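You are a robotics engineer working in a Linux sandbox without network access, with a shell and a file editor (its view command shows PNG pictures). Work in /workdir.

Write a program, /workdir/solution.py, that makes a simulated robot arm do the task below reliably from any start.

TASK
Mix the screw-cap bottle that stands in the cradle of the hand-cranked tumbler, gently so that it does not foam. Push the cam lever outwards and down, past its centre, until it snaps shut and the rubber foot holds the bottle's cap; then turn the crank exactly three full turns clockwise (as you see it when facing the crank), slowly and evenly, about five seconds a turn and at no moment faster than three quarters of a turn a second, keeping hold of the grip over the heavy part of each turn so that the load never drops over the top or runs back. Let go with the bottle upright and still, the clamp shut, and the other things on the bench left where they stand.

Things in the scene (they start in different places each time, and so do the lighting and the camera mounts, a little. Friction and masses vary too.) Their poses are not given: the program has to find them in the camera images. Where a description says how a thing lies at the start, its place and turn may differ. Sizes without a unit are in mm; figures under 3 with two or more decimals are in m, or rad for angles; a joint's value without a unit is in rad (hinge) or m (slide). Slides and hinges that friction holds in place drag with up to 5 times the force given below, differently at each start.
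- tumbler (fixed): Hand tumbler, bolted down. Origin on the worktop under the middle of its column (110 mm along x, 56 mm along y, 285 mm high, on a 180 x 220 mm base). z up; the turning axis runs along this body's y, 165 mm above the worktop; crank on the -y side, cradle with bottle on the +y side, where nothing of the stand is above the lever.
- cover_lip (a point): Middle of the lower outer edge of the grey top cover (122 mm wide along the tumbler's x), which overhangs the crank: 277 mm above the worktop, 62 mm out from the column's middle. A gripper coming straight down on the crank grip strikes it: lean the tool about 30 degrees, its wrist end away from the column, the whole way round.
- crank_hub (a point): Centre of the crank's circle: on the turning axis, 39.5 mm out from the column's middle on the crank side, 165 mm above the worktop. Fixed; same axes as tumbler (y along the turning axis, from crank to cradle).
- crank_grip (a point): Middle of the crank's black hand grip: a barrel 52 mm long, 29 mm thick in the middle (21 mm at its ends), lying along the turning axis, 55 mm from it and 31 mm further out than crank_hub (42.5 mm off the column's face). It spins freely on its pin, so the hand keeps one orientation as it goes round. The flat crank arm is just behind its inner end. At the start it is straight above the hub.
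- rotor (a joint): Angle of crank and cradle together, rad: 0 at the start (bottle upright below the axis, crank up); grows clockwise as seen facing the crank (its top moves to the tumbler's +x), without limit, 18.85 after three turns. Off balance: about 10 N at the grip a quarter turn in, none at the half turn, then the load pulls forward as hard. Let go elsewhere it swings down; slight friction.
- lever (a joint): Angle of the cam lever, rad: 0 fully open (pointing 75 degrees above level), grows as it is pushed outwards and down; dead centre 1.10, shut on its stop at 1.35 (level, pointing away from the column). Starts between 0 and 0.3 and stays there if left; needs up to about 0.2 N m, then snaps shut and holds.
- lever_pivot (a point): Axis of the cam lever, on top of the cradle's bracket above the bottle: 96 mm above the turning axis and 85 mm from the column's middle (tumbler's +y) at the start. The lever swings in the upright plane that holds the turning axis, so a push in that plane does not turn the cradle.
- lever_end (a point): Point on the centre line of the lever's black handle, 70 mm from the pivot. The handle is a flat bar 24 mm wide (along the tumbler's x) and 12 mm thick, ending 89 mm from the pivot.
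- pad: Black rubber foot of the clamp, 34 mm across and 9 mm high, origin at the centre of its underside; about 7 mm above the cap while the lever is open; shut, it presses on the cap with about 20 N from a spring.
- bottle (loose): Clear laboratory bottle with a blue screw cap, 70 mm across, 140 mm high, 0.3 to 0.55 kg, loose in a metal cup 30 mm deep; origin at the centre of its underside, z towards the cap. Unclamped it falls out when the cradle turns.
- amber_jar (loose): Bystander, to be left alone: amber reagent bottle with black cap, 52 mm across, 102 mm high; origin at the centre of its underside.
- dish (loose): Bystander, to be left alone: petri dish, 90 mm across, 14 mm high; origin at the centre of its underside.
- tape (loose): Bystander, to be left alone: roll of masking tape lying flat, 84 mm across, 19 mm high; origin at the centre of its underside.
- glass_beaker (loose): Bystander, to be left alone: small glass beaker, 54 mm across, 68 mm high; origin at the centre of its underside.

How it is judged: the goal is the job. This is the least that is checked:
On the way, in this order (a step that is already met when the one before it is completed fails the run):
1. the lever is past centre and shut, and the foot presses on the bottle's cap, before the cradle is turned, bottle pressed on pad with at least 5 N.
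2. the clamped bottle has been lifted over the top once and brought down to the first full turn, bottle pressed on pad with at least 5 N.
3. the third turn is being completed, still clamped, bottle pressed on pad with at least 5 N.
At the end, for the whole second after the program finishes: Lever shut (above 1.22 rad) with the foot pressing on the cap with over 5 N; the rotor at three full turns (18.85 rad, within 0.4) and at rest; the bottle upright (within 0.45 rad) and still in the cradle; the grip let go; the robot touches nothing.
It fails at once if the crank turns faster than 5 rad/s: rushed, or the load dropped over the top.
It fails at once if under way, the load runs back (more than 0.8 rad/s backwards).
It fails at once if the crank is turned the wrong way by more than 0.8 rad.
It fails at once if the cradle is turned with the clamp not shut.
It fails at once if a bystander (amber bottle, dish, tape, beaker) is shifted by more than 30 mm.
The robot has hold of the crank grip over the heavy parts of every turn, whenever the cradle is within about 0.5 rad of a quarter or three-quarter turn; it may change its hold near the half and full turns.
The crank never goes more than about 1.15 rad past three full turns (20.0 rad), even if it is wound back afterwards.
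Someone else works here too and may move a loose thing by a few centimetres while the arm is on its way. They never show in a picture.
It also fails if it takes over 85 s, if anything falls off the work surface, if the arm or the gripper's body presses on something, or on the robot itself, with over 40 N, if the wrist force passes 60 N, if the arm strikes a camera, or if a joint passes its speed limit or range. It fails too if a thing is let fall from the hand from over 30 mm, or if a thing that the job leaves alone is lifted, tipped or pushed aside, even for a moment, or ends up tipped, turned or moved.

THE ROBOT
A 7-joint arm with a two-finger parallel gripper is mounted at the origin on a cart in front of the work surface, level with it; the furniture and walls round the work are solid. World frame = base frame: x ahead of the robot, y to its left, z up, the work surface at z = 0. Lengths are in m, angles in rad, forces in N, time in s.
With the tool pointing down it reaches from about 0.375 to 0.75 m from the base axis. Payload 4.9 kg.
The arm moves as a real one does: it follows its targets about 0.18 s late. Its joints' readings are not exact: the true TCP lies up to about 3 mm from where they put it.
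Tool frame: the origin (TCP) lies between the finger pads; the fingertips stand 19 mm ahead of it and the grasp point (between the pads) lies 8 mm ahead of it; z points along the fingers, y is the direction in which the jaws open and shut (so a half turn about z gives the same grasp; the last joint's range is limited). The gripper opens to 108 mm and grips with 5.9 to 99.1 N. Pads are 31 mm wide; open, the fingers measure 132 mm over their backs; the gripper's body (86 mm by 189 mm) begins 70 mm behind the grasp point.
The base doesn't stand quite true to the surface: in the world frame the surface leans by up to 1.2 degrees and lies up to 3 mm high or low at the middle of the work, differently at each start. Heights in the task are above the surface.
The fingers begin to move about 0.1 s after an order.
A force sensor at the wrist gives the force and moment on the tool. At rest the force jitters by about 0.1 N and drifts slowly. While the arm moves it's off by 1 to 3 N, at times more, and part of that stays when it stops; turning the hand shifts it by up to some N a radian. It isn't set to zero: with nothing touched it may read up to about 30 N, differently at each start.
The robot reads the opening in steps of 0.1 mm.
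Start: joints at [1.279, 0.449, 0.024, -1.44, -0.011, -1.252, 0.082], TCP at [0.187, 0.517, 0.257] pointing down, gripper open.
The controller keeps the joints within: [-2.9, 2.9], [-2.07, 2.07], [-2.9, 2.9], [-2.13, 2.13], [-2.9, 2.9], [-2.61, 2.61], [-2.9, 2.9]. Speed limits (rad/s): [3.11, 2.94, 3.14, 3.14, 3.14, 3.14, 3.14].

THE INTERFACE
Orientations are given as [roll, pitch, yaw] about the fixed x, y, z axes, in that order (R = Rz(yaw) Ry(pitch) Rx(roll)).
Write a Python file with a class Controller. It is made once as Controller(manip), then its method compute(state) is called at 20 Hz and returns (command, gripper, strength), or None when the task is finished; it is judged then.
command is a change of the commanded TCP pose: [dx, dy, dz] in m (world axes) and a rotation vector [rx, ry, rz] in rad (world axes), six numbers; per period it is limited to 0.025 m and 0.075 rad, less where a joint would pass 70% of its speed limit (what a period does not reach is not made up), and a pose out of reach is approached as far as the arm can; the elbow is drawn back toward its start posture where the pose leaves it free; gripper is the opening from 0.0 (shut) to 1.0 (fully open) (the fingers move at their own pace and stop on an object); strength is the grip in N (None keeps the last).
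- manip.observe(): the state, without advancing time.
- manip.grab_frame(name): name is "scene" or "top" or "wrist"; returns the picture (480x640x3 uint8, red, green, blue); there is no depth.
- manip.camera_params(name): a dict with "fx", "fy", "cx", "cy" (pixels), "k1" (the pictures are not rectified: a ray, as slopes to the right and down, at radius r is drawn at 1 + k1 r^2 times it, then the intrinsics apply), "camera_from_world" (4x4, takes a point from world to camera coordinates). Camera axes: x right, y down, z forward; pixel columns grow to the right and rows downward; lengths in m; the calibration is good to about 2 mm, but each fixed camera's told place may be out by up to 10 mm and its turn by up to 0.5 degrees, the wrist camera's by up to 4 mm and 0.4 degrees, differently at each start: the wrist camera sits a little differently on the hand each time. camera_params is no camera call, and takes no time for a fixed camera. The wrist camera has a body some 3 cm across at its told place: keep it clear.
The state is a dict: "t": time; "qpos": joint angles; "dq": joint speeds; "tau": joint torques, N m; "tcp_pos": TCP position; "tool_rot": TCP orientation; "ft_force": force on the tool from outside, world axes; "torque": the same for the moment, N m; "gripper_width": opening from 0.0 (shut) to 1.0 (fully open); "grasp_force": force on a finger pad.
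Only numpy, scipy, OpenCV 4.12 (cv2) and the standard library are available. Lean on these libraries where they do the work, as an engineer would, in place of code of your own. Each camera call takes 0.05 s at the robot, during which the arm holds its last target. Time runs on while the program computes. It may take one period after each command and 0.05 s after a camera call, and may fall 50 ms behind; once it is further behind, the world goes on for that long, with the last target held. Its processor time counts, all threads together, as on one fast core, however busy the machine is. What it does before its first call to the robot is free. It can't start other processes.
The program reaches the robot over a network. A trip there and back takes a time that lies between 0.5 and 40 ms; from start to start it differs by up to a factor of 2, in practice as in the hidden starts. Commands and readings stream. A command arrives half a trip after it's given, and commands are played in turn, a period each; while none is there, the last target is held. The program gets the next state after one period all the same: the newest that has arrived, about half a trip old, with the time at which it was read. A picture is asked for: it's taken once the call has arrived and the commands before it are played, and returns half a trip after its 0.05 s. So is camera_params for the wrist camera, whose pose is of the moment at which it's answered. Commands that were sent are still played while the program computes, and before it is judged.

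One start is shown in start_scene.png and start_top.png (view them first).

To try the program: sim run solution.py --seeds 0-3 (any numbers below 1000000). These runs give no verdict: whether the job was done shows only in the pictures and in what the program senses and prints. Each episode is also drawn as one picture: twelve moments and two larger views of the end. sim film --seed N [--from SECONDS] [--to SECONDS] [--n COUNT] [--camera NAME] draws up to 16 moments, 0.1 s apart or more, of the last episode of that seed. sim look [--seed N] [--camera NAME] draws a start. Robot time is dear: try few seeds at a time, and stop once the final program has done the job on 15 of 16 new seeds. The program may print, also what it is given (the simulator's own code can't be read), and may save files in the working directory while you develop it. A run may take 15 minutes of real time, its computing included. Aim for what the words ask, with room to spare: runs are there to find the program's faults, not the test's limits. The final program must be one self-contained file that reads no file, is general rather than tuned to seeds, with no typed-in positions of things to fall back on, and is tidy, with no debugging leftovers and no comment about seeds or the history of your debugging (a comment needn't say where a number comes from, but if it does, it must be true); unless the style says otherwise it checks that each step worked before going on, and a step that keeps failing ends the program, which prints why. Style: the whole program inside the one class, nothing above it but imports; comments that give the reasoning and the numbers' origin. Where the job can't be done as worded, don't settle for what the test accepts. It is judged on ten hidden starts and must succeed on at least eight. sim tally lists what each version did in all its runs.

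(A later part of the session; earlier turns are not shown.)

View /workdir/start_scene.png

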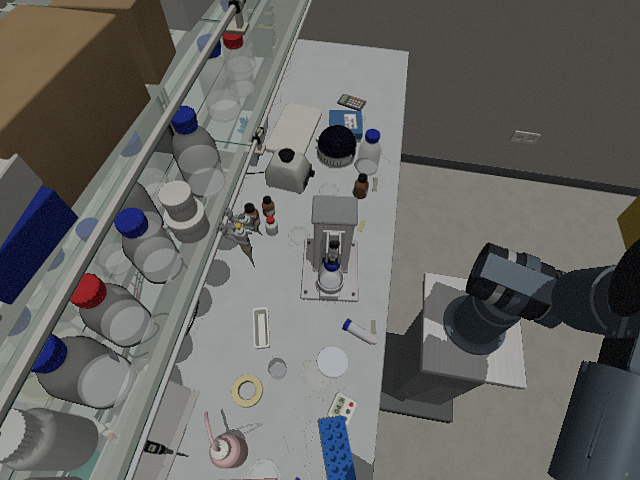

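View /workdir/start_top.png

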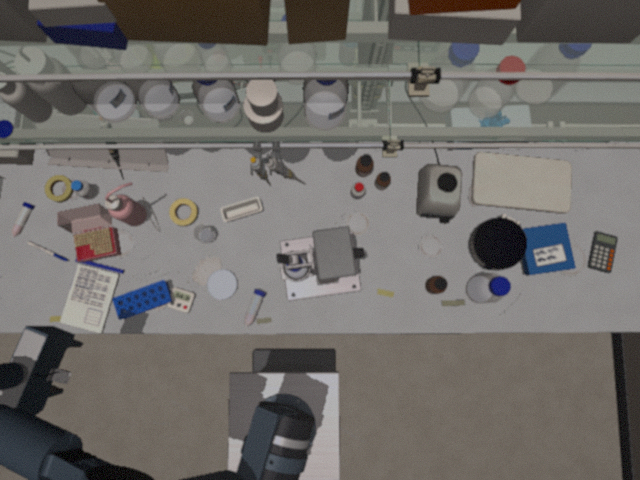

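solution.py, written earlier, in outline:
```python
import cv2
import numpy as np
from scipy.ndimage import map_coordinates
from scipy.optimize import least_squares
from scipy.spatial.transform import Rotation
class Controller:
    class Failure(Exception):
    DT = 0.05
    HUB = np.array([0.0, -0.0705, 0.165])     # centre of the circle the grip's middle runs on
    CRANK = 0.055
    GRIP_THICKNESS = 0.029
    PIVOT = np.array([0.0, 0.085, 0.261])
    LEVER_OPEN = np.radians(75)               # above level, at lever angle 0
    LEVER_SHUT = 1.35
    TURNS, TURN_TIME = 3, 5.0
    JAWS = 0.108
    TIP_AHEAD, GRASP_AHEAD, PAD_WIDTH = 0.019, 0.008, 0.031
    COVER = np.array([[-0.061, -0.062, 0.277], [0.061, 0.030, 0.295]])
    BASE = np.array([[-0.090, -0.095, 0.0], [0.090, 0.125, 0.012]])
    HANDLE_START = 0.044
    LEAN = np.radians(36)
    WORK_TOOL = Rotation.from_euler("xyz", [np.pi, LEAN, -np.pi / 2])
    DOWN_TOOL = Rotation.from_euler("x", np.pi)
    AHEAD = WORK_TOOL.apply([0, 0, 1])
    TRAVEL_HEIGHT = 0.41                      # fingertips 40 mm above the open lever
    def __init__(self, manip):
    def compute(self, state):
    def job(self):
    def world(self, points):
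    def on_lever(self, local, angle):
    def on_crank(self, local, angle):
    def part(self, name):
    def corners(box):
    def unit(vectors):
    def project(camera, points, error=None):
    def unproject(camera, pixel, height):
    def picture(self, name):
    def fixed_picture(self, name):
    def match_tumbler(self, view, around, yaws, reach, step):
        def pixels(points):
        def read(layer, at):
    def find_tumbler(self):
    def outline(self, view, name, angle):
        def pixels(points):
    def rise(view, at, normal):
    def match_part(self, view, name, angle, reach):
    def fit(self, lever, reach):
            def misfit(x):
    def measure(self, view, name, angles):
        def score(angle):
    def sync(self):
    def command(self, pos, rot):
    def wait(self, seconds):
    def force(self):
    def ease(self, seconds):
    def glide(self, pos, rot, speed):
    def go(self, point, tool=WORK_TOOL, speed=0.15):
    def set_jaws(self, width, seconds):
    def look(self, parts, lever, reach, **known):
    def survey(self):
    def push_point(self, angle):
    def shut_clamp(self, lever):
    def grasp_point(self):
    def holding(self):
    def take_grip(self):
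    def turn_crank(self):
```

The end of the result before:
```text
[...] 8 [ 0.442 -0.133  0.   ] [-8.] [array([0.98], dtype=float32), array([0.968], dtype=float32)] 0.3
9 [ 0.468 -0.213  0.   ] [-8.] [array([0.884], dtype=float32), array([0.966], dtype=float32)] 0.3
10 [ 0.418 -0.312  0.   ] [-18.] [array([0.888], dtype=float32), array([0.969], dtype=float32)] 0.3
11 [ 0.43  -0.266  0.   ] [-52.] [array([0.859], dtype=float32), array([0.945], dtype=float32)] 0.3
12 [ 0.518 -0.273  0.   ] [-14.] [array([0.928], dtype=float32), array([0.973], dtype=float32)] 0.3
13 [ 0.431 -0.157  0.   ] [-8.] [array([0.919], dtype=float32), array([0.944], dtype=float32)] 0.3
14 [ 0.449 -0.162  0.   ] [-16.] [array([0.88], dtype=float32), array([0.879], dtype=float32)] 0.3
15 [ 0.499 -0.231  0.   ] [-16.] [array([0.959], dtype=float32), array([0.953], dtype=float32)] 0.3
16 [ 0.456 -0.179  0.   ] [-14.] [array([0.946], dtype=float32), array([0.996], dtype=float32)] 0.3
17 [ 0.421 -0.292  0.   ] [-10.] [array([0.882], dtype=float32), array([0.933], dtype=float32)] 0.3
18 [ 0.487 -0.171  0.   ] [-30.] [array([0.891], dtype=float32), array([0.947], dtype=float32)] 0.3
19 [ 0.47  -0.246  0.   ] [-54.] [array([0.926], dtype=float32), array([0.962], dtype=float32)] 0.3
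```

```bash
cd /workdir; cat > show.py <<'E'
import pickle,sys,glob,numpy as np,cv2
from solution import Controller
from scipy.spatial.transform import Rotation as Ro
np.set_printoptions(precision=1,suppress=True,linewidth=160)
def load(k): return pickle.load(open(sorted(glob.glob(f'runs/r{k}_*'))[-1],'rb'))
def setp(c,p): c.origin=p[0];c.axes=Ro.from_euler('xyz',p[1]);c.mount=p[2]
if __name__=='__main__':
  rows=[]
  for k in sys.argv[1:]:
    raw,log,ev,pose=load(k);c=Controller(None);setp(c,pose);T=[]
    for e in ev[:6]:
        n,im,cam,t=raw[e[0]]; im=cv2.resize(im[:330,:,::-1],None,fx=2,fy=2,interpolation=cv2.INTER_CUBIC)
        A=[]
        for p in e[1]:
            at=c.outline({'camera':cam},p,e[2] if p=='lever' or len(e)>4 else 0.)[1];A.append(at)
            for u in at: cv2.circle(im,tuple(np.int32(u*2+1)),1,(0,255,0),-1)
        A=np.vstack(A); m=int(np.clip((A.min(0)+A.max(0))[0],320,960)) if len(A) else 640
        T.append(im[:,m-320:m+320] if len(e[1])>1 else im[:,m-130:m+130])
    r=np.hstack(T); rows.append(np.pad(r,((0,0),(0,1940-r.shape[1]),(0,0))))
  cv2.imwrite('a.png',np.vstack(rows))
E
cat solution.py devtail.py > dev.py; sim run dev.py --seeds 0; python3 show.py 0
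```

View /workdir/a.png

```text
seed 0: ran (46.18 s, 1.07 s of it while the program computed)
  peaks (forces smoothed over 0.04 s; joint_speed as a share of its limit): {'wrist_N': 15.51, 'joint_speed': 0.31}
  printed:
    look t4.3 [ 525.  -210.7   -0.9] [ -0.   -0.  -12.4] lev 0.10 [-0.  -0.1  0.4 -0.  -0.  -0. ] [np.float64(0.82), np.float64(1.0)]
    look t7.5 [ 5.267e+02 -2.113e+02 -3.000e-01] [ -0.1  -0.  -12.3] lev 0.09 [-0.2  1.   0.7 -1.4 -0.2  0.2] [np.float64(1.0)]
    look t9.2 [ 526.1 -213.    -1.4] [ -0.6  -0.  -12.4] lev 0.09 [-0.3  0.7  1.  -1.7  0.1  0.2] [np.float64(0.78)]
    measure t16.9 lever [1.28 0.98]
    look t19.2 [ 5.255e+02 -2.136e+02 -2.000e-01] [ -0.7  -0.  -12.6] lev 0.07 [-0.3  0.8  0.5 -1.1 -1.  -2.3] [np.float64(1.0)]
    measure t43.9 grip [-0.02  1.  ]
    measure t44.3 grip [-0.02  1.  ]
    measure t44.6 grip [-0.02  1.  ]
    Done at 44.6 s.
    saved 0
seed 0 drawn, picture: /workdir/pics/film_24_0.png
1 run
```

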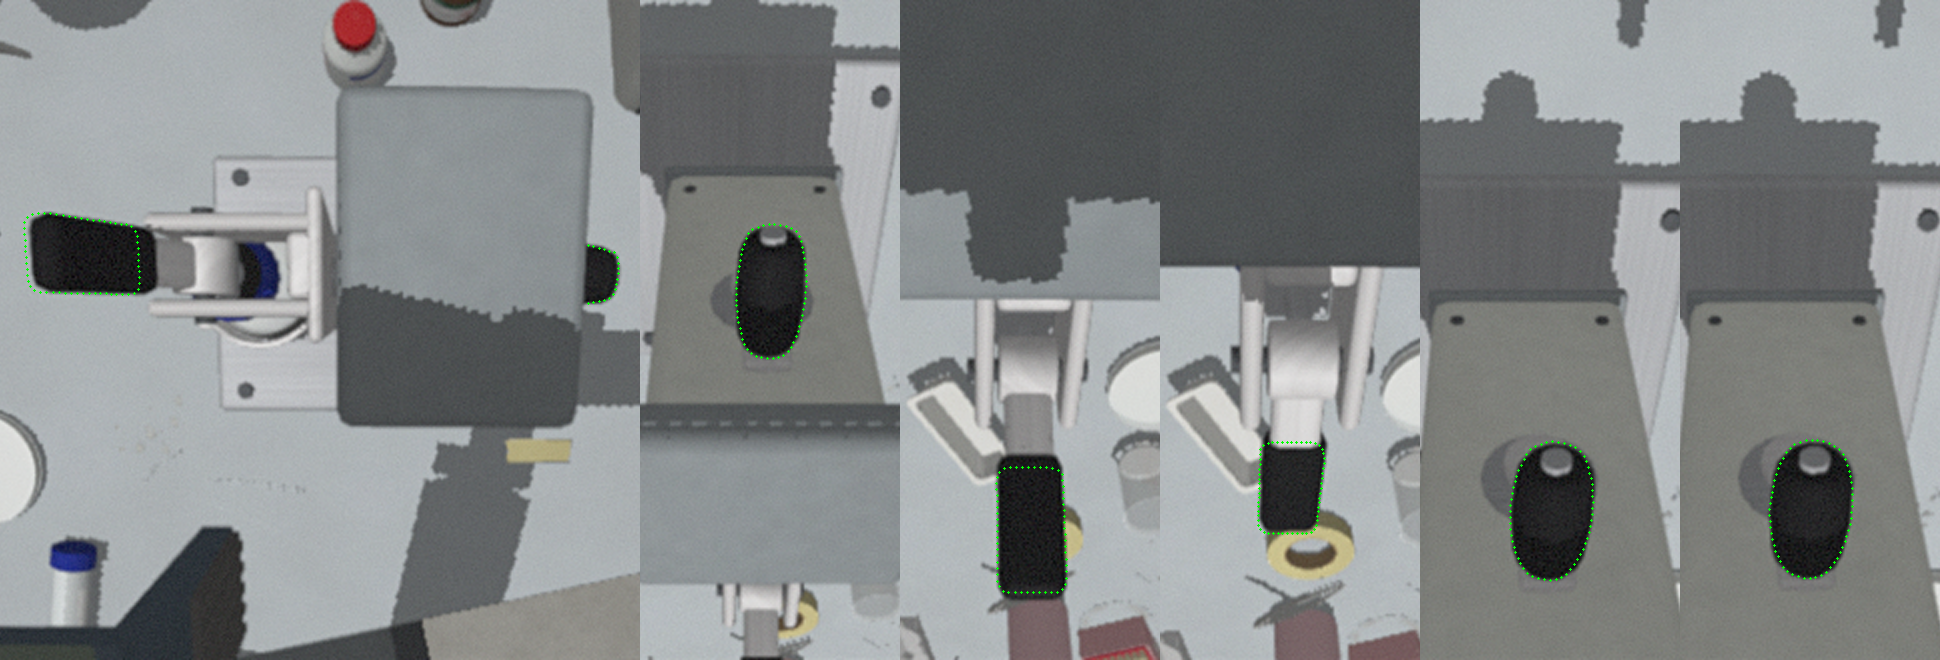

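View /workdir/pics/film_24_0.png

```bash
cd /workdir; cat > tr.py <<'E'
from show import *
raw,log,ev,pose=load(sys.argv[1]);c=Controller(None);setp(c,pose);I=c.axes.inv()
last=None
for i,(s,p,n) in enumerate(log):
    if n!=last: z=s['ft_force'] if n not in('turn_crank','let_go') else z;last=n
    if n=='take_grip' and s['grasp_force']<.1: z=s['ft_force']
    if n in sys.argv[2:] and i%4==0:
        q=I.apply(s['tcp_pos']-c.origin)+0.008*c.AHEAD;f=I.apply(s['ft_force']-z);a=np.arctan2(q[0],q[2]-.165)
        print(n[:5],'%.2f'%s['t'],q*1e3,'F',f,'ang %.2f r %.1f Fr %.1f Ft %.1f'%(a,1e3*np.hypot(q[0],q[2]-.165),f[0]*np.sin(a)+f[2]*np.cos(a),f[0]*np.cos(a)-f[2]*np.sin(a)),'w %.1f g %.0f'%(s['gripper_width']*108,s['grasp_force']))
E
python3 tr.py 0 shut_clamp take_grip turn_crank let_go
cat > hs.py <<'E'
from show import *
for k in sys.argv[1:]:
 raw,log,ev,pose=load(k)
 for hs in (.036,.038,.04):
  c=Controller(None);c.HANDLE_START=hs;setp(c,pose);out=[]
  for e in ev:
    class M:
        grab_frame=lambda _,n:raw[e[0]][1]
        camera_params=lambda _,n:raw[e[0]][2]
    c.manip=M()
    if len(e)==4: lev=c.look(e[1],e[2],8)
    else: out.append(c.measure(c.picture('wrist'),e[1][0],np.arange(0,1.5,.02) if e[1][0]=='lever' else np.arange(-.5,.5,.01))[0])
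  r=[]
  for v in c.views:
    if 'lever' in v['parts']:
      l,at,n,sh=c.match_part(v,'lever',lev,1); d=((at-c.project(v['camera'],c.world(c.on_lever(l,lev)),c.mount))*n).sum(1)
      r+=[d[l[:,1]<hs+.003].mean(),d[l[:,1]>.086].mean(),d[(l[:,1]<.08)&(l[:,1]>.05)].mean()]
  print(hs,c.origin*1e3,c.axes.as_euler('xyz',True),c.mount*1e3,round(lev,2),np.array(r),'%.2f %.2f'%tuple(out[:2]))
E
python3 hs.py 0
```

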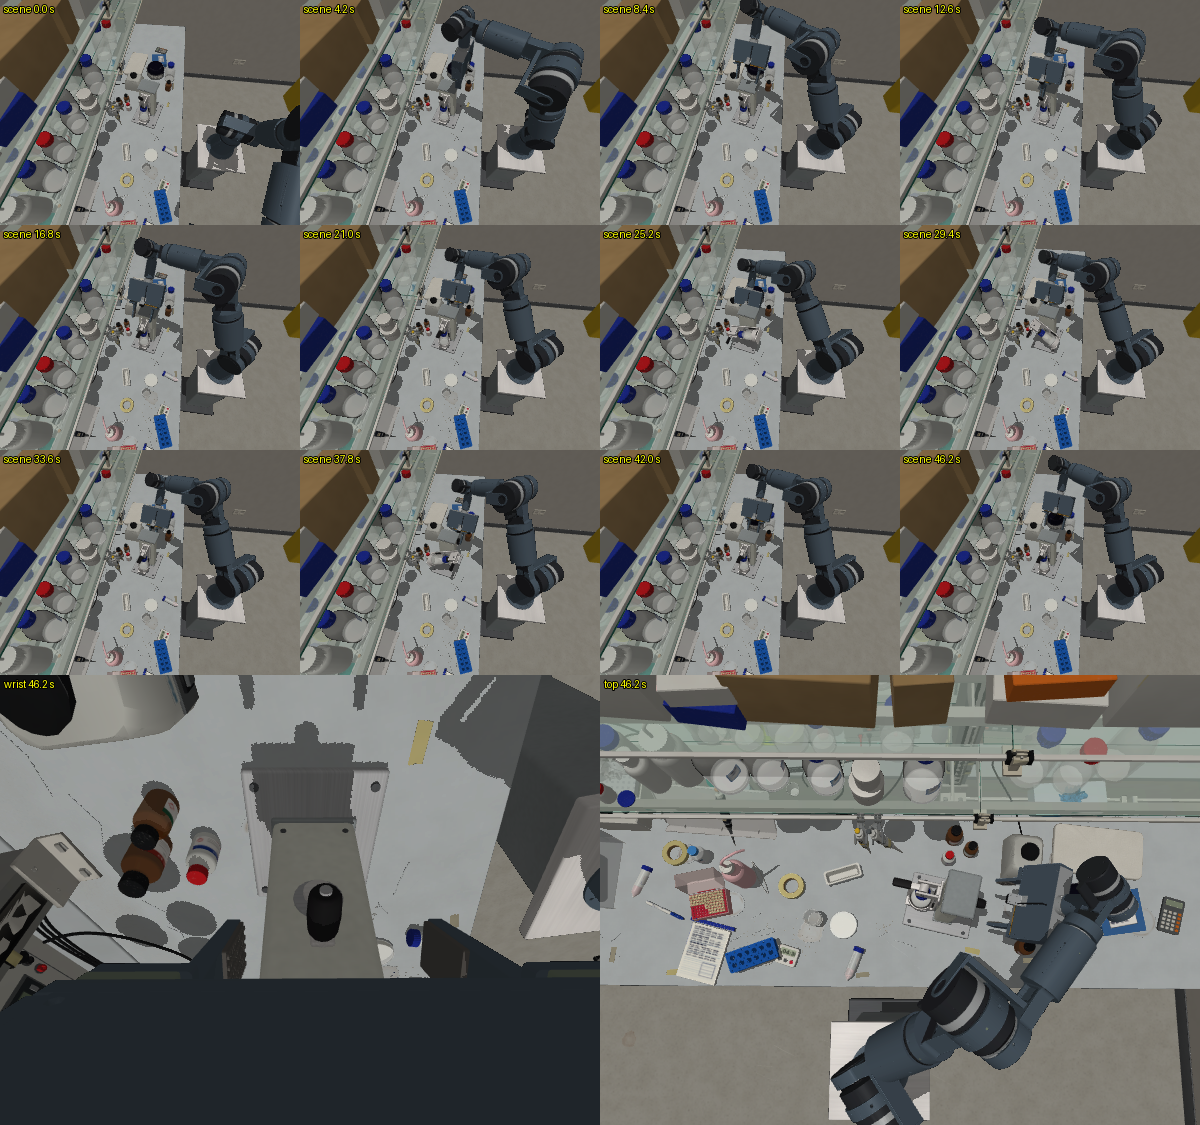

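```text
shut_ 9.52 [  0.4  53.  384.2] F [-0.1  0.1  0. ] ang 0.00 r 219.2 Fr 0.0 Ft -0.1 w 105.8 g 0
shut_ 9.72 [  0.3  51.1 378.6] F [-0.3 -0.  -0.2] ang 0.00 r 213.6 Fr -0.2 Ft -0.3 w 81.7 g 0
shut_ 9.92 [  0.2  48.6 370.9] F [-0.1  0.2 -0.5] ang 0.00 r 205.9 Fr -0.5 Ft -0.1 w 55.2 g 0
shut_ 10.12 [  0.5  48.2 369.5] F [ 0.2  0.1 -0.1] ang 0.00 r 204.5 Fr -0.1 Ft 0.2 w 28.7 g 0
shut_ 10.32 [  0.5  48.2 369. ] F [ 0.1  0.  -0.1] ang 0.00 r 204.0 Fr -0.1 Ft 0.1 w 3.3 g 0
shut_ 10.52 [  0.6  48.6 368.6] F [ 0.1 -0.2  0.3] ang 0.00 r 203.6 Fr 0.3 Ft 0.1 w 0.5 g 0
shut_ 10.72 [  0.4  53.5 361. ] F [ 0.2 -0.4  1. ] ang 0.00 r 196.0 Fr 1.0 Ft 0.2 w 0.5 g 0
shut_ 10.92 [  0.2  63.5 348. ] F [ 0.7 -0.1 -0.3] ang 0.00 r 183.0 Fr -0.3 Ft 0.7 w 0.5 g 0
shut_ 11.12 [  0.1  70.5 339.1] F [-0.2 -0.1 -0.5] ang 0.00 r 174.1 Fr -0.5 Ft -0.2 w 0.5 g 0
shut_ 11.32 [  0.4  72.1 337.5] F [-0.1 -0.1 -0.1] ang 0.00 r 172.5 Fr -0.1 Ft -0.1 w 0.5 g 0
shut_ 11.52 [  0.4  72.2 337.4] F [-0.1  0.  -0.2] ang 0.00 r 172.4 Fr -0.2 Ft -0.1 w 0.5 g 0
shut_ 11.72 [  0.4  71.9 337.3] F [-0.1  0.1 -0.1] ang 0.00 r 172.3 Fr -0.1 Ft -0.1 w 0.5 g 0
shut_ 11.92 [  0.3  72.6 337.3] F [ 0.3  0.1 -0. ] ang 0.00 r 172.3 Fr -0.0 Ft 0.3 w 0.5 g 0
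shut_ 12.12 [  0.3  74.4 337.3] F [ 0.2 -0.  -0. ] ang 0.00 r 172.3 Fr -0.0 Ft 0.2 w 0.5 g 0
shut_ 12.32 [  0.2  78.6 337.1] F [ 0.1  0.2 -0.2] ang 0.00 r 172.1 Fr -0.2 Ft 0.1 w 0.5 g 0
shut_ 12.52 [  0.2  84.5 336.8] F [-0.   0.5 -0.2] ang 0.00 r 171.8 Fr -0.2 Ft -0.0 w 0.5 g 0
shut_ 12.72 [  0.2  90.9 335.4] F [-0.2 -2.2 -1. ] ang 0.00 r 170.4 Fr -1.0 Ft -0.2 w 0.5 g 1
shut_ 12.92 [  0.2  99.1 333.2] F [ 0.1 -2.1 -0.8] ang 0.00 r 168.2 Fr -0.8 Ft 0.1 w 0.5 g 1
shut_ 13.12 [  0.2 107.7 329.7] F [-0.3 -1.7 -0.1] ang 0.00 r 164.7 Fr -0.1 Ft -0.3 w 0.5 g 1
shut_ 13.32 [  0.2 116.1 324.6] F [ 0.1 -3.6 -0.2] ang 0.00 r 159.6 Fr -0.2 Ft 0.1 w 0.5 g 1
shut_ 13.52 [  0.2 123.5 318.1] F [-0.7 -3.8  0.4] ang 0.00 r 153.1 Fr 0.4 Ft -0.7 w 0.5 g 2
shut_ 13.72 [  0.1 129.2 312.2] F [-0.7 -5.8  1.7] ang 0.00 r 147.2 Fr 1.7 Ft -0.7 w 0.5 g 2
shut_ 13.92 [  0.1 133.  307.9] F [-0.6 -5.9  1.9] ang 0.00 r 142.9 Fr 1.9 Ft -0.6 w 0.5 g 2
shut_ 14.12 [  0.1 136.8 303.4] F [ 0.  -4.1  2.2] ang 0.00 r 138.4 Fr 2.2 Ft 0.0 w 0.5 g 2
shut_ 14.32 [  0.1 139.8 298.4] F [ 0.1 -2.4  1.7] ang 0.00 r 133.4 Fr 1.7 Ft 0.1 w 0.5 g 1
shut_ 14.52 [  0.  141.8 294.1] F [ 0.2 -1.   1.2] ang 0.00 r 129.1 Fr 1.2 Ft 0.2 w 0.5 g 1
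shut_ 14.72 [ -0.  143.1 290.7] F [ 0.1 -0.7  0.5] ang -0.00 r 125.7 Fr 0.5 Ft 0.1 w 0.5 g 0
shut_ 14.92 [ -0.  143.8 288.4] F [ 0.1 -0.4  0. ] ang -0.00 r 123.4 Fr 0.0 Ft 0.1 w 0.5 g 0
shut_ 15.12 [  0.  144.1 287.1] F [-0.   0.   0.1] ang 0.00 r 122.1 Fr 0.1 Ft -0.0 w 0.5 g 0
shut_ 15.32 [  0.  144.2 286.8] F [-0.  -0.   0.1] ang 0.00 r 121.8 Fr 0.1 Ft -0.0 w 0.5 g 0
shut_ 15.52 [ -0.  144.2 286.7] F [-0.  -0.   0.1] ang -0.00 r 121.7 Fr 0.1 Ft -0.0 w 0.5 g 0
shut_ 15.72 [ -0.3 143.3 288.6] F [ 0.2  0.7 -0. ] ang -0.00 r 123.6 Fr -0.0 Ft 0.2 w 0.5 g 0
shut_ 15.92 [  0.2 134.1 300.4] F [ 0.6  0.4 -0.5] ang 0.00 r 135.4 Fr -0.5 Ft 0.6 w 0.5 g 0
shut_ 16.12 [  0.2 126.3 310.3] F [ 0.4  0.6 -0.3] ang 0.00 r 145.3 Fr -0.3 Ft 0.4 w 2.6 g 0
shut_ 16.32 [  0.1 109.  329.8] F [ 0.6  0.6 -0.4] ang 0.00 r 164.8 Fr -0.4 Ft 0.6 w 26.8 g 0
shut_ 16.52 [  0.9  87.4 350.4] F [-0.1 -0.2  1. ] ang 0.00 r 185.4 Fr 1.0 Ft -0.1 w 53.2 g 0
shut_ 16.72 [  0.1  85.5 352.7] F [-0.1  0.4 -0. ] ang 0.00 r 187.7 Fr -0.0 Ft -0.1 w 79.8 g 0
take_ 16.92 [  0.2  85.3 353. ] F [0. 0. 0.] ang 0.00 r 188.0 Fr 0.0 Ft 0.0 w 105.0 g 0
take_ 17.18 [  0.2  83.8 353.1] F [0. 0. 0.] ang 0.00 r 188.1 Fr 0.0 Ft 0.0 w 108.0 g 0
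take_ 17.38 [  0.3  69.  351.8] F [0. 0. 0.] ang 0.00 r 186.8 Fr 0.0 Ft 0.0 w 108.0 g 0
take_ 17.58 [  0.7  35.5 348. ] F [0. 0. 0.] ang 0.00 r 183.0 Fr 0.0 Ft 0.0 w 108.0 g 0
take_ 17.78 [  0.9  -8.2 343.2] F [0. 0. 0.] ang 0.01 r 178.2 Fr 0.0 Ft 0.0 w 108.0 g 0
take_ 17.98 [  1.  -51.9 338.3] F [0. 0. 0.] ang 0.01 r 173.3 Fr 0.0 Ft 0.0 w 108.0 g 0
take_ 18.18 [  0.9 -84.9 334.4] F [0. 0. 0.] ang 0.01 r 169.4 Fr 0.0 Ft 0.0 w 108.0 g 0
take_ 18.38 [  1.  -98.3 332.5] F [0. 0. 0.] ang 0.01 r 167.5 Fr 0.0 Ft 0.0 w 108.0 g 0
take_ 18.58 [   1.6 -107.1  313.2] F [0. 0. 0.] ang 0.01 r 148.2 Fr 0.0 Ft 0.0 w 108.0 g 0
take_ 18.78 [   0.5 -117.8  286.5] F [0. 0. 0.] ang 0.00 r 121.5 Fr 0.0 Ft 0.0 w 108.0 g 0
take_ 18.98 [   1.  -119.2  283.8] F [0. 0. 0.] ang 0.01 r 118.8 Fr 0.0 Ft 0.0 w 108.0 g 0
take_ 19.18 [   1.  -119.1  283.8] F [0. 0. 0.] ang 0.01 r 118.8 Fr 0.0 Ft 0.0 w 108.0 g 0
take_ 19.60 [   1.  -119.1  283.3] F [0. 0. 0.] ang 0.01 r 118.4 Fr 0.0 Ft 0.0 w 100.7 g 0
take_ 19.80 [   0.8 -116.2  278.9] F [0. 0. 0.] ang 0.01 r 113.9 Fr 0.0 Ft 0.0 w 75.0 g 0
take_ 20.00 [   0.7 -108.7  269. ] F [0. 0. 0.] ang 0.01 r 104.0 Fr 0.0 Ft 0.0 w 55.8 g 0
take_ 20.20 [  0.6 -98.4 255.6] F [0. 0. 0.] ang 0.01 r 90.6 Fr 0.0 Ft 0.0 w 55.0 g 0
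take_ 20.40 [  0.4 -87.8 241.5] F [0. 0. 0.] ang 0.01 r 76.5 Fr 0.0 Ft 0.0 w 55.0 g 0
take_ 20.60 [  0.2 -79.  229.6] F [0. 0. 0.] ang 0.00 r 64.6 Fr 0.0 Ft 0.0 w 55.0 g 0
take_ 20.80 [  0.1 -73.7 222.5] F [0. 0. 0.] ang 0.00 r 57.5 Fr 0.0 Ft 0.0 w 55.0 g 0
take_ 21.00 [  0.1 -72.6 220.7] F [0. 0. 0.] ang 0.00 r 55.7 Fr 0.0 Ft 0.0 w 55.0 g 0
take_ 21.20 [  0.  -72.5 220.5] F [0. 0. 0.] ang 0.00 r 55.5 Fr 0.0 Ft 0.0 w 55.0 g 0
take_ 21.40 [  0.2 -72.  220.5] F [0. 0. 0.] ang 0.00 r 55.5 Fr 0.0 Ft 0.0 w 55.0 g 0
take_ 21.60 [  0.2 -72.  220.6] F [0. 0. 0.] ang 0.00 r 55.6 Fr 0.0 Ft 0.0 w 51.8 g 0
take_ 21.80 [  0.1 -72.2 220.5] F [0. 0. 0.] ang 0.00 r 55.5 Fr 0.0 Ft 0.0 w 46.2 g 0
take_ 22.00 [  0.1 -72.3 220.5] F [0. 0. 0.] ang 0.00 r 55.5 Fr 0.0 Ft 0.0 w 40.8 g 0
take_ 22.20 [  0.1 -72.3 220.5] F [0. 0. 0.] ang 0.00 r 55.5 Fr 0.0 Ft 0.0 w 35.2 g 0
take_ 22.40 [  0.3 -72.4 220.4] F [2.3 0.6 0. ] ang 0.01 r 55.4 Fr 0.0 Ft 2.3 w 29.8 g 1
take_ 22.60 [  0.4 -72.3 220.4] F [ 0.9  0.2 -0.2] ang 0.01 r 55.4 Fr -0.2 Ft 0.9 w 27.9 g 60
take_ 22.80 [  0.4 -72.3 220.4] F [ 1.9  0.2 -0.6] ang 0.01 r 55.4 Fr -0.6 Ft 1.9 w 27.9 g 60
take_ 23.00 [  0.2 -72.3 220.4] F [ 1.9  0.  -0.5] ang 0.00 r 55.4 Fr -0.5 Ft 2.0 w 27.9 g 60
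turn_ 23.20 [  0.1 -72.3 220.4] F [ 2.   0.1 -0.9] ang 0.00 r 55.4 Fr -0.9 Ft 2.0 w 27.9 g 60
turn_ 23.40 [  0.1 -72.3 220.5] F [-1.7  2.4 -6. ] ang 0.00 r 55.5 Fr -6.0 Ft -1.7 w 27.9 g 60
turn_ 23.60 [  4.9 -72.4 220.3] F [-2.5  2.  -0.8] ang 0.09 r 55.5 Fr -1.1 Ft -2.4 w 27.9 g 60
turn_ 23.80 [ 12.9 -72.3 219. ] F [-3.7  1.   5. ] ang 0.24 r 55.5 Fr 4.0 Ft -4.7 w 27.9 g 60
turn_ 24.00 [ 23.6 -72.2 215.4] F [-4.8 -0.1  7.6] ang 0.44 r 55.6 Fr 4.9 Ft -7.5 w 27.9 g 60
turn_ 24.20 [ 34.9 -72.  208.5] F [-4.6 -0.   8.9] ang 0.68 r 55.8 Fr 4.0 Ft -9.2 w 27.9 g 60
turn_ 24.40 [ 44.2 -71.9 199.2] F [-4.7 -0.  10.7] ang 0.91 r 55.8 Fr 2.8 Ft -11.3 w 27.9 g 60
turn_ 24.60 [ 51.1 -71.6 187.5] F [-4.4  0.3 12.6] ang 1.16 r 55.8 Fr 1.1 Ft -13.3 w 27.9 g 60
turn_ 24.80 [ 55.  -71.3 174.8] F [-5.9  1.8 13.1] ang 1.39 r 55.9 Fr -3.6 Ft -14.0 w 27.9 g 60
turn_ 25.00 [ 55.6 -70.9 161.2] F [-4.8 -1.5 13.7] ang 1.64 r 55.8 Fr -5.7 Ft -13.4 w 27.9 g 60
turn_ 25.20 [ 52.9 -70.7 148. ] F [-0.4  0.6 14.5] ang 1.88 r 55.6 Fr -4.8 Ft -13.7 w 27.9 g 60
turn_ 25.40 [ 46.9 -70.4 135.6] F [ 1.9  1.6 13.3] ang 2.13 r 55.3 Fr -5.4 Ft -12.3 w 27.9 g 60
turn_ 25.60 [ 37.6 -70.1 124.8] F [5.6 2.2 8.9] ang 2.39 r 55.1 Fr -2.6 Ft -10.2 w 27.9 g 60
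turn_ 25.80 [ 26.5 -69.9 117.1] F [7.2 4.  2.5] ang 2.64 r 54.7 Fr 1.3 Ft -7.5 w 27.9 g 60
turn_ 26.00 [ 12.9 -69.8 112.1] F [ 5.4  4.9 -2.6] ang 2.90 r 54.5 Fr 3.8 Ft -4.7 w 27.9 g 60
turn_ 26.20 [ -2.1 -69.8 110.7] F [ 1.4  4.3 -2.8] ang -3.10 r 54.4 Fr 2.8 Ft -1.5 w 27.9 g 60
turn_ 26.40 [-16.8 -69.8 113.4] F [-1.1  4.7  0.5] ang -2.83 r 54.3 Fr -0.1 Ft 1.2 w 27.9 g 60
turn_ 26.60 [-29.6 -70.  119.5] F [-3.7  4.7  3.9] ang -2.57 r 54.3 Fr -1.3 Ft 5.2 w 27.9 g 60
turn_ 26.80 [-40.  -70.2 128.3] F [-4.2  3.4  5.3] ang -2.31 r 54.3 Fr -0.5 Ft 6.8 w 27.9 g 60
turn_ 27.00 [-48.  -70.4 139.6] F [-4.3  1.9  7.3] ang -2.06 r 54.3 Fr 0.4 Ft 8.5 w 27.9 g 60
turn_ 27.20 [-52.9 -70.7 152.5] F [-3.3 -0.   9.4] ang -1.80 r 54.4 Fr 1.0 Ft 9.9 w 27.9 g 60
turn_ 27.40 [-54.5 -71.  165.9] F [-1.1 -1.2  9.6] ang -1.55 r 54.5 Fr 1.2 Ft 9.6 w 27.9 g 60
turn_ 27.60 [-52.6 -71.4 179.6] F [1.3 1.9 9.3] ang -1.30 r 54.6 Fr 1.3 Ft 9.3 w 27.9 g 60
turn_ 27.80 [-47.5 -71.7 192.3] F [2.  0.7 8.1] ang -1.05 r 54.7 Fr 2.3 Ft 8.0 w 27.9 g 60
turn_ 28.00 [-38.8 -71.9 203.9] F [ 4.6 -0.3  4.8] ang -0.78 r 54.9 Fr 0.2 Ft 6.6 w 27.9 g 60
turn_ 28.20 [-28.3 -72.1 212.3] F [ 4.6 -0.7 -0.8] ang -0.54 r 55.2 Fr -3.1 Ft 3.5 w 27.9 g 60
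turn_ 28.40 [-17.2 -72.2 217.5] F [ 2.2 -3.1 -1.9] ang -0.32 r 55.3 Fr -2.5 Ft 1.5 w 27.9 g 60
turn_ 28.60 [ -4.6 -72.3 220.1] F [-1.1 -6.   2. ] ang -0.08 r 55.3 Fr 2.1 Ft -0.9 w 27.9 g 60
turn_ 28.80 [  8.7 -72.3 219.8] F [-2.9 -6.2  6.6] ang 0.16 r 55.5 Fr 6.0 Ft -3.9 w 27.9 g 60
turn_ 29.00 [ 21.6 -72.2 216.2] F [-2.9 -5.3  9.1] ang 0.40 r 55.6 Fr 7.2 Ft -6.2 w 27.9 g 60
turn_ 29.20 [ 33.4 -72.1 209.6] F [-3.5 -5.4 10.1] ang 0.64 r 55.7 Fr 6.0 Ft -8.9 w 27.9 g 60
turn_ 29.40 [ 43.1 -71.8 200.4] F [-3.  -4.7 12.6] ang 0.88 r 55.8 Fr 5.6 Ft -11.6 w 27.9 g 60
turn_ 29.60 [ 50.4 -71.6 188.9] F [-2.1 -3.1 12.6] ang 1.13 r 55.8 Fr 3.5 Ft -12.2 w 27.9 g 60
turn_ 29.80 [ 54.7 -71.3 176.2] F [-2.  -1.1 13.7] ang 1.37 r 55.8 Fr 0.8 Ft -13.9 w 27.9 g 60
turn_ 30.00 [ 55.7 -70.9 162.6] F [-0.7 -4.  12.9] ang 1.61 r 55.7 Fr -1.2 Ft -12.9 w 27.9 g 60
turn_ 30.20 [ 53.2 -70.6 149.2] F [ 3.3 -2.1 12.9] ang 1.86 r 55.5 Fr -0.5 Ft -13.3 w 27.9 g 60
turn_ 30.40 [ 47.5 -70.3 136.7] F [ 6.9 -0.7 10.8] ang 2.11 r 55.3 Fr 0.4 Ft -12.8 w 27.9 g 60
turn_ 30.60 [ 38.2 -70.1 125.4] F [8.2 0.4 6.1] ang 2.37 r 55.0 Fr 1.3 Ft -10.1 w 27.9 g 60
turn_ 30.80 [ 26.9 -69.9 117.3] F [ 9.1  2.4 -0.2] ang 2.63 r 54.7 Fr 4.7 Ft -7.9 w 27.9 g 60
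turn_ 31.00 [ 12.9 -69.8 112.1] F [ 6.   3.2 -4.5] ang 2.90 r 54.5 Fr 5.7 Ft -4.8 w 27.9 g 60
turn_ 31.20 [ -2.3 -69.8 110.7] F [ 1.7  4.4 -4. ] ang -3.10 r 54.4 Fr 3.9 Ft -1.9 w 27.9 g 60
turn_ 31.40 [-17.4 -69.8 113.6] F [-2.6  5.  -0.9] ang -2.81 r 54.3 Fr 1.7 Ft 2.2 w 27.9 g 60
turn_ 31.60 [-30.  -70.  119.8] F [-3.2  3.6  3.8] ang -2.56 r 54.3 Fr -1.4 Ft 4.7 w 27.9 g 60
turn_ 31.80 [-40.4 -70.2 128.7] F [-3.   3.4  5.7] ang -2.30 r 54.3 Fr -1.6 Ft 6.3 w 27.9 g 60
turn_ 32.00 [-48.4 -70.4 140.2] F [-3.1  1.9  7.5] ang -2.04 r 54.3 Fr -0.7 Ft 8.1 w 27.9 g 60
turn_ 32.20 [-53.1 -70.7 153.3] F [-1.1 -0.3  9.6] ang -1.79 r 54.4 Fr -1.0 Ft 9.6 w 27.9 g 60
turn_ 32.40 [-54.5 -71.  166.8] F [ 0.9 -1.1  9.5] ang -1.54 r 54.5 Fr -0.6 Ft 9.5 w 27.9 g 60
turn_ 32.60 [-52.4 -71.4 180.7] F [3.9 1.  8.6] ang -1.28 r 54.7 Fr -1.3 Ft 9.3 w 27.9 g 60
turn_ 32.80 [-46.9 -71.7 193.3] F [4.5 0.  6.5] ang -1.03 r 54.8 Fr -0.5 Ft 7.9 w 27.9 g 60
turn_ 33.00 [-37.9 -71.9 204.9] F [ 7.1 -0.4  1.5] ang -0.76 r 55.0 Fr -3.8 Ft 6.1 w 27.9 g 60
turn_ 33.20 [-27.2 -72.1 213.1] F [ 7.5  0.6 -4.5] ang -0.51 r 55.2 Fr -7.6 Ft 4.3 w 27.9 g 60
turn_ 33.40 [-15.6 -72.3 218.1] F [ 3.1 -0.1 -5.9] ang -0.29 r 55.4 Fr -6.6 Ft 1.3 w 27.9 g 60
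turn_ 33.60 [ -3.  -72.3 220.3] F [-1.  -3.  -1.1] ang -0.05 r 55.4 Fr -1.1 Ft -1.0 w 27.9 g 60
turn_ 33.80 [ 10.9 -72.3 219.5] F [-2.6 -5.   3.3] ang 0.20 r 55.5 Fr 2.8 Ft -3.2 w 27.9 g 60
turn_ 34.00 [ 23.6 -72.2 215.4] F [-5.2 -4.7  5.3] ang 0.44 r 55.7 Fr 2.7 Ft -6.9 w 27.9 g 60
turn_ 34.20 [ 35.  -72.  208.5] F [-6.4 -4.   6.2] ang 0.68 r 55.8 Fr 0.8 Ft -8.9 w 27.9 g 60
turn_ 34.40 [ 44.3 -71.8 199.1] F [-6.4 -3.8  9.3] ang 0.91 r 55.9 Fr 0.6 Ft -11.3 w 27.9 g 60
turn_ 34.60 [ 51.3 -71.5 187.4] F [-5.9 -3.5 11.5] ang 1.16 r 56.0 Fr -0.7 Ft -12.9 w 27.9 g 60
turn_ 34.80 [ 55.1 -71.3 174.7] F [-6.8 -0.6 12.6] ang 1.40 r 55.9 Fr -4.6 Ft -13.6 w 27.9 g 60
turn_ 35.00 [ 55.7 -70.9 161.1] F [-5.8 -4.5 13.6] ang 1.64 r 55.8 Fr -6.7 Ft -13.1 w 27.9 g 60
turn_ 35.20 [ 52.9 -70.6 147.9] F [-1.9 -1.6 14.6] ang 1.88 r 55.6 Fr -6.3 Ft -13.3 w 27.9 g 60
turn_ 35.40 [ 46.9 -70.3 135.5] F [ 1.3 -1.  13.3] ang 2.13 r 55.4 Fr -5.9 Ft -11.9 w 27.9 g 60
turn_ 35.60 [ 37.7 -70.1 124.9] F [4.7 0.3 9.6] ang 2.39 r 55.1 Fr -3.7 Ft -10.0 w 27.9 g 60
turn_ 35.80 [ 26.7 -69.9 117.2] F [8.  2.3 2.5] ang 2.63 r 54.8 Fr 1.8 Ft -8.2 w 27.9 g 60
turn_ 36.00 [ 13.1 -69.8 112.1] F [ 6.3  3.1 -2.9] ang 2.90 r 54.5 Fr 4.3 Ft -5.4 w 27.9 g 60
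turn_ 36.20 [ -2.  -69.8 110.6] F [ 1.6  3.9 -3.7] ang -3.11 r 54.4 Fr 3.7 Ft -1.7 w 27.9 g 60
turn_ 36.40 [-17.1 -69.8 113.5] F [-2.3  5.9 -1.2] ang -2.82 r 54.3 Fr 1.8 Ft 1.8 w 27.9 g 60
turn_ 36.60 [-29.7 -70.  119.5] F [-3.   4.7  3.2] ang -2.56 r 54.3 Fr -1.0 Ft 4.3 w 27.9 g 60
turn_ 36.80 [-40.  -70.2 128.4] F [-3.6  3.3  5.2] ang -2.31 r 54.3 Fr -0.9 Ft 6.3 w 27.9 g 60
turn_ 37.00 [-48.1 -70.4 139.7] F [-3.   2.   7.5] ang -2.06 r 54.3 Fr -0.8 Ft 8.0 w 27.9 g 60
turn_ 37.20 [-52.9 -70.7 152.6] F [-2.1 -0.7  9.3] ang -1.80 r 54.4 Fr -0.0 Ft 9.6 w 27.9 g 60
turn_ 37.40 [-54.5 -71.  166. ] F [-0.4 -1.6  9.4] ang -1.55 r 54.5 Fr 0.6 Ft 9.4 w 27.9 g 60
turn_ 37.60 [-52.6 -71.4 179.8] F [1.7 1.4 8.4] ang -1.30 r 54.6 Fr 0.7 Ft 8.6 w 27.9 g 60
turn_ 37.80 [-47.3 -71.7 192.4] F [2.1 0.1 7.8] ang -1.05 r 54.7 Fr 2.2 Ft 7.8 w 27.9 g 60
turn_ 38.00 [-38.7 -72.  204. ] F [5.1 0.1 4. ] ang -0.78 r 54.9 Fr -0.7 Ft 6.4 w 27.9 g 60
turn_ 38.20 [-28.1 -72.1 212.4] F [ 5.2 -0.5 -0.1] ang -0.54 r 55.1 Fr -2.7 Ft 4.4 w 27.9 g 60
turn_ 38.40 [-17.8 -72.2 217.3] F [ 2.6 -2.2 -0.6] ang -0.33 r 55.2 Fr -1.4 Ft 2.3 w 27.9 g 60
turn_ 38.60 [ -9.3 -72.3 219.5] F [-0.2 -3.6  1.8] ang -0.17 r 55.3 Fr 1.8 Ft 0.1 w 27.9 g 60
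turn_ 38.80 [ -3.2 -72.3 220.2] F [-0.5 -4.3  2.7] ang -0.06 r 55.3 Fr 2.7 Ft -0.4 w 27.9 g 60
turn_ 39.00 [ -0.5 -72.3 220.4] F [-1.2 -4.6  1.3] ang -0.01 r 55.4 Fr 1.3 Ft -1.2 w 27.9 g 60
turn_ 39.20 [ -0.1 -72.3 220.4] F [-1.8 -4.3 -1.6] ang -0.00 r 55.4 Fr -1.6 Ft -1.8 w 27.9 g 60
let_g 39.40 [  0.1 -72.3 220.5] F [-1.7 -5.  -2.3] ang 0.00 r 55.5 Fr -2.3 Ft -1.7 w 27.9 g 60
let_g 39.60 [  0.2 -72.2 220.5] F [-1.7 -5.5 -1.6] ang 0.00 r 55.5 Fr -1.6 Ft -1.7 w 27.9 g 60
let_g 39.80 [  0.2 -72.2 220.5] F [-1.8 -6.1 -1.2] ang 0.00 r 55.5 Fr -1.2 Ft -1.8 w 27.9 g 60
let_g 40.00 [  0.2 -72.2 220.5] F [-1.  -5.4 -1.7] ang 0.00 r 55.5 Fr -1.7 Ft -1.0 w 28.7 g 6
let_g 40.20 [  0.7 -71.2 220.8] F [-0.  -0.1  0.1] ang 0.01 r 55.8 Fr 0.1 Ft -0.0 w 33.4 g 0
let_g 40.40 [  0.6 -71.4 220.8] F [-0.  -0.1  0.1] ang 0.01 r 55.8 Fr 0.1 Ft -0.0 w 38.9 g 0
let_g 40.60 [  0.5 -71.8 220.8] F [-0.1  0.   0.1] ang 0.01 r 55.8 Fr 0.1 Ft -0.1 w 44.4 g 0
let_g 40.80 [  0.4 -72.2 220.8] F [-0.  -0.1  0. ] ang 0.01 r 55.8 Fr 0.0 Ft -0.0 w 49.9 g 0
let_g 41.00 [  0.3 -72.3 220.6] F [-0.1 -0.1  0. ] ang 0.00 r 55.6 Fr 0.0 Ft -0.1 w 54.6 g 0
let_g 41.20 [  0.2 -72.4 220.5] F [-0.1 -0.   0.1] ang 0.00 r 55.5 Fr 0.1 Ft -0.1 w 55.0 g 0
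let_g 41.40 [ -0.1 -73.  221. ] F [-0.  -0.  -0.4] ang -0.00 r 56.0 Fr -0.4 Ft -0.0 w 55.0 g 0
let_g 41.60 [  0.2 -77.3 227.5] F [ 0.2 -0.2 -0.3] ang 0.00 r 62.5 Fr -0.3 Ft 0.2 w 55.0 g 0
let_g 41.80 [  0.3 -85.6 239.3] F [-0.3 -0.3  0.2] ang 0.00 r 74.3 Fr 0.2 Ft -0.3 w 55.0 g 0
let_g 42.00 [  0.3 -96.  253.4] F [ 0.5 -0.2 -0.5] ang 0.00 r 88.4 Fr -0.5 Ft 0.5 w 55.0 g 0
let_g 42.20 [   0.3 -106.3  267.2] F [0.5 0.5 0.2] ang 0.00 r 102.2 Fr 0.2 Ft 0.5 w 55.0 g 0
let_g 42.40 [   0.2 -114.4  278.2] F [-0.1 -0.2  0.2] ang 0.00 r 113.2 Fr 0.2 Ft -0.1 w 55.0 g 0
let_g 42.60 [   0.1 -118.5  283.9] F [ 0.  -0.4  0.3] ang 0.00 r 118.9 Fr 0.3 Ft 0.0 w 55.0 g 0
let_g 42.80 [   0.  -119.1  285. ] F [ 0.2 -0.1  0. ] ang 0.00 r 120.0 Fr 0.0 Ft 0.2 w 55.0 g 0
let_g 43.00 [   0.  -119.3  285.1] F [ 0.1 -0.1  0.1] ang 0.00 r 120.1 Fr 0.1 Ft 0.1 w 55.0 g 0
let_g 43.20 [   0.1 -119.4  285.1] F [ 0.  -0.1 -0. ] ang 0.00 r 120.1 Fr -0.0 Ft 0.0 w 55.0 g 0
let_g 43.40 [   0.1 -119.4  285.2] F [ 0.2 -0.1  0. ] ang 0.00 r 120.2 Fr 0.0 Ft 0.2 w 72.9 g 0
let_g 43.60 [  -0.  -119.4  285.1] F [ 0.  -0.1 -0. ] ang -0.00 r 120.1 Fr -0.0 Ft 0.0 w 96.4 g 0
let_g 43.80 [   0.  -119.3  284.9] F [-0.1 -0.1  0.1] ang 0.00 r 119.9 Fr 0.1 Ft -0.1 w 107.7 g 0
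let_g 44.17 [   0.  -119.4  285.2] F [ 0.1 -0.1  0.1] ang 0.00 r 120.2 Fr 0.1 Ft 0.1 w 108.0 g 0
let_g 44.49 [   0.1 -119.3  285.2] F [ 0.  -0.2  0.1] ang 0.00 r 120.2 Fr 0.1 Ft 0.0 w 108.0 g 0
0.036 [ 527.3 -209.6    0.5] [  0.4  -0.  -12.6] [ 0.5  1.6  0.9 -1.1 -0.8 -2.6] 0.11 [-0.1 -0.5 -0.3 -1.   0.1 -0.2] 1.34 -0.02
0.038 [ 526.8 -211.     0.4] [  0.1  -0.  -12.6] [ 0.4  1.4  0.8 -1.3 -0.9 -2.6] 0.1 [ 0.9  0.  -0.3  0.3  1.  -0.2] 1.34 -0.02
0.04 [ 525.5 -213.5   -0.1] [ -0.6   0.  -12.6] [-0.2  0.9  0.5 -1.1 -1.  -2.5] 0.07 [ 2.4  0.1 -0.3  0.8  0.8 -0.2] 1.30 -0.02
```

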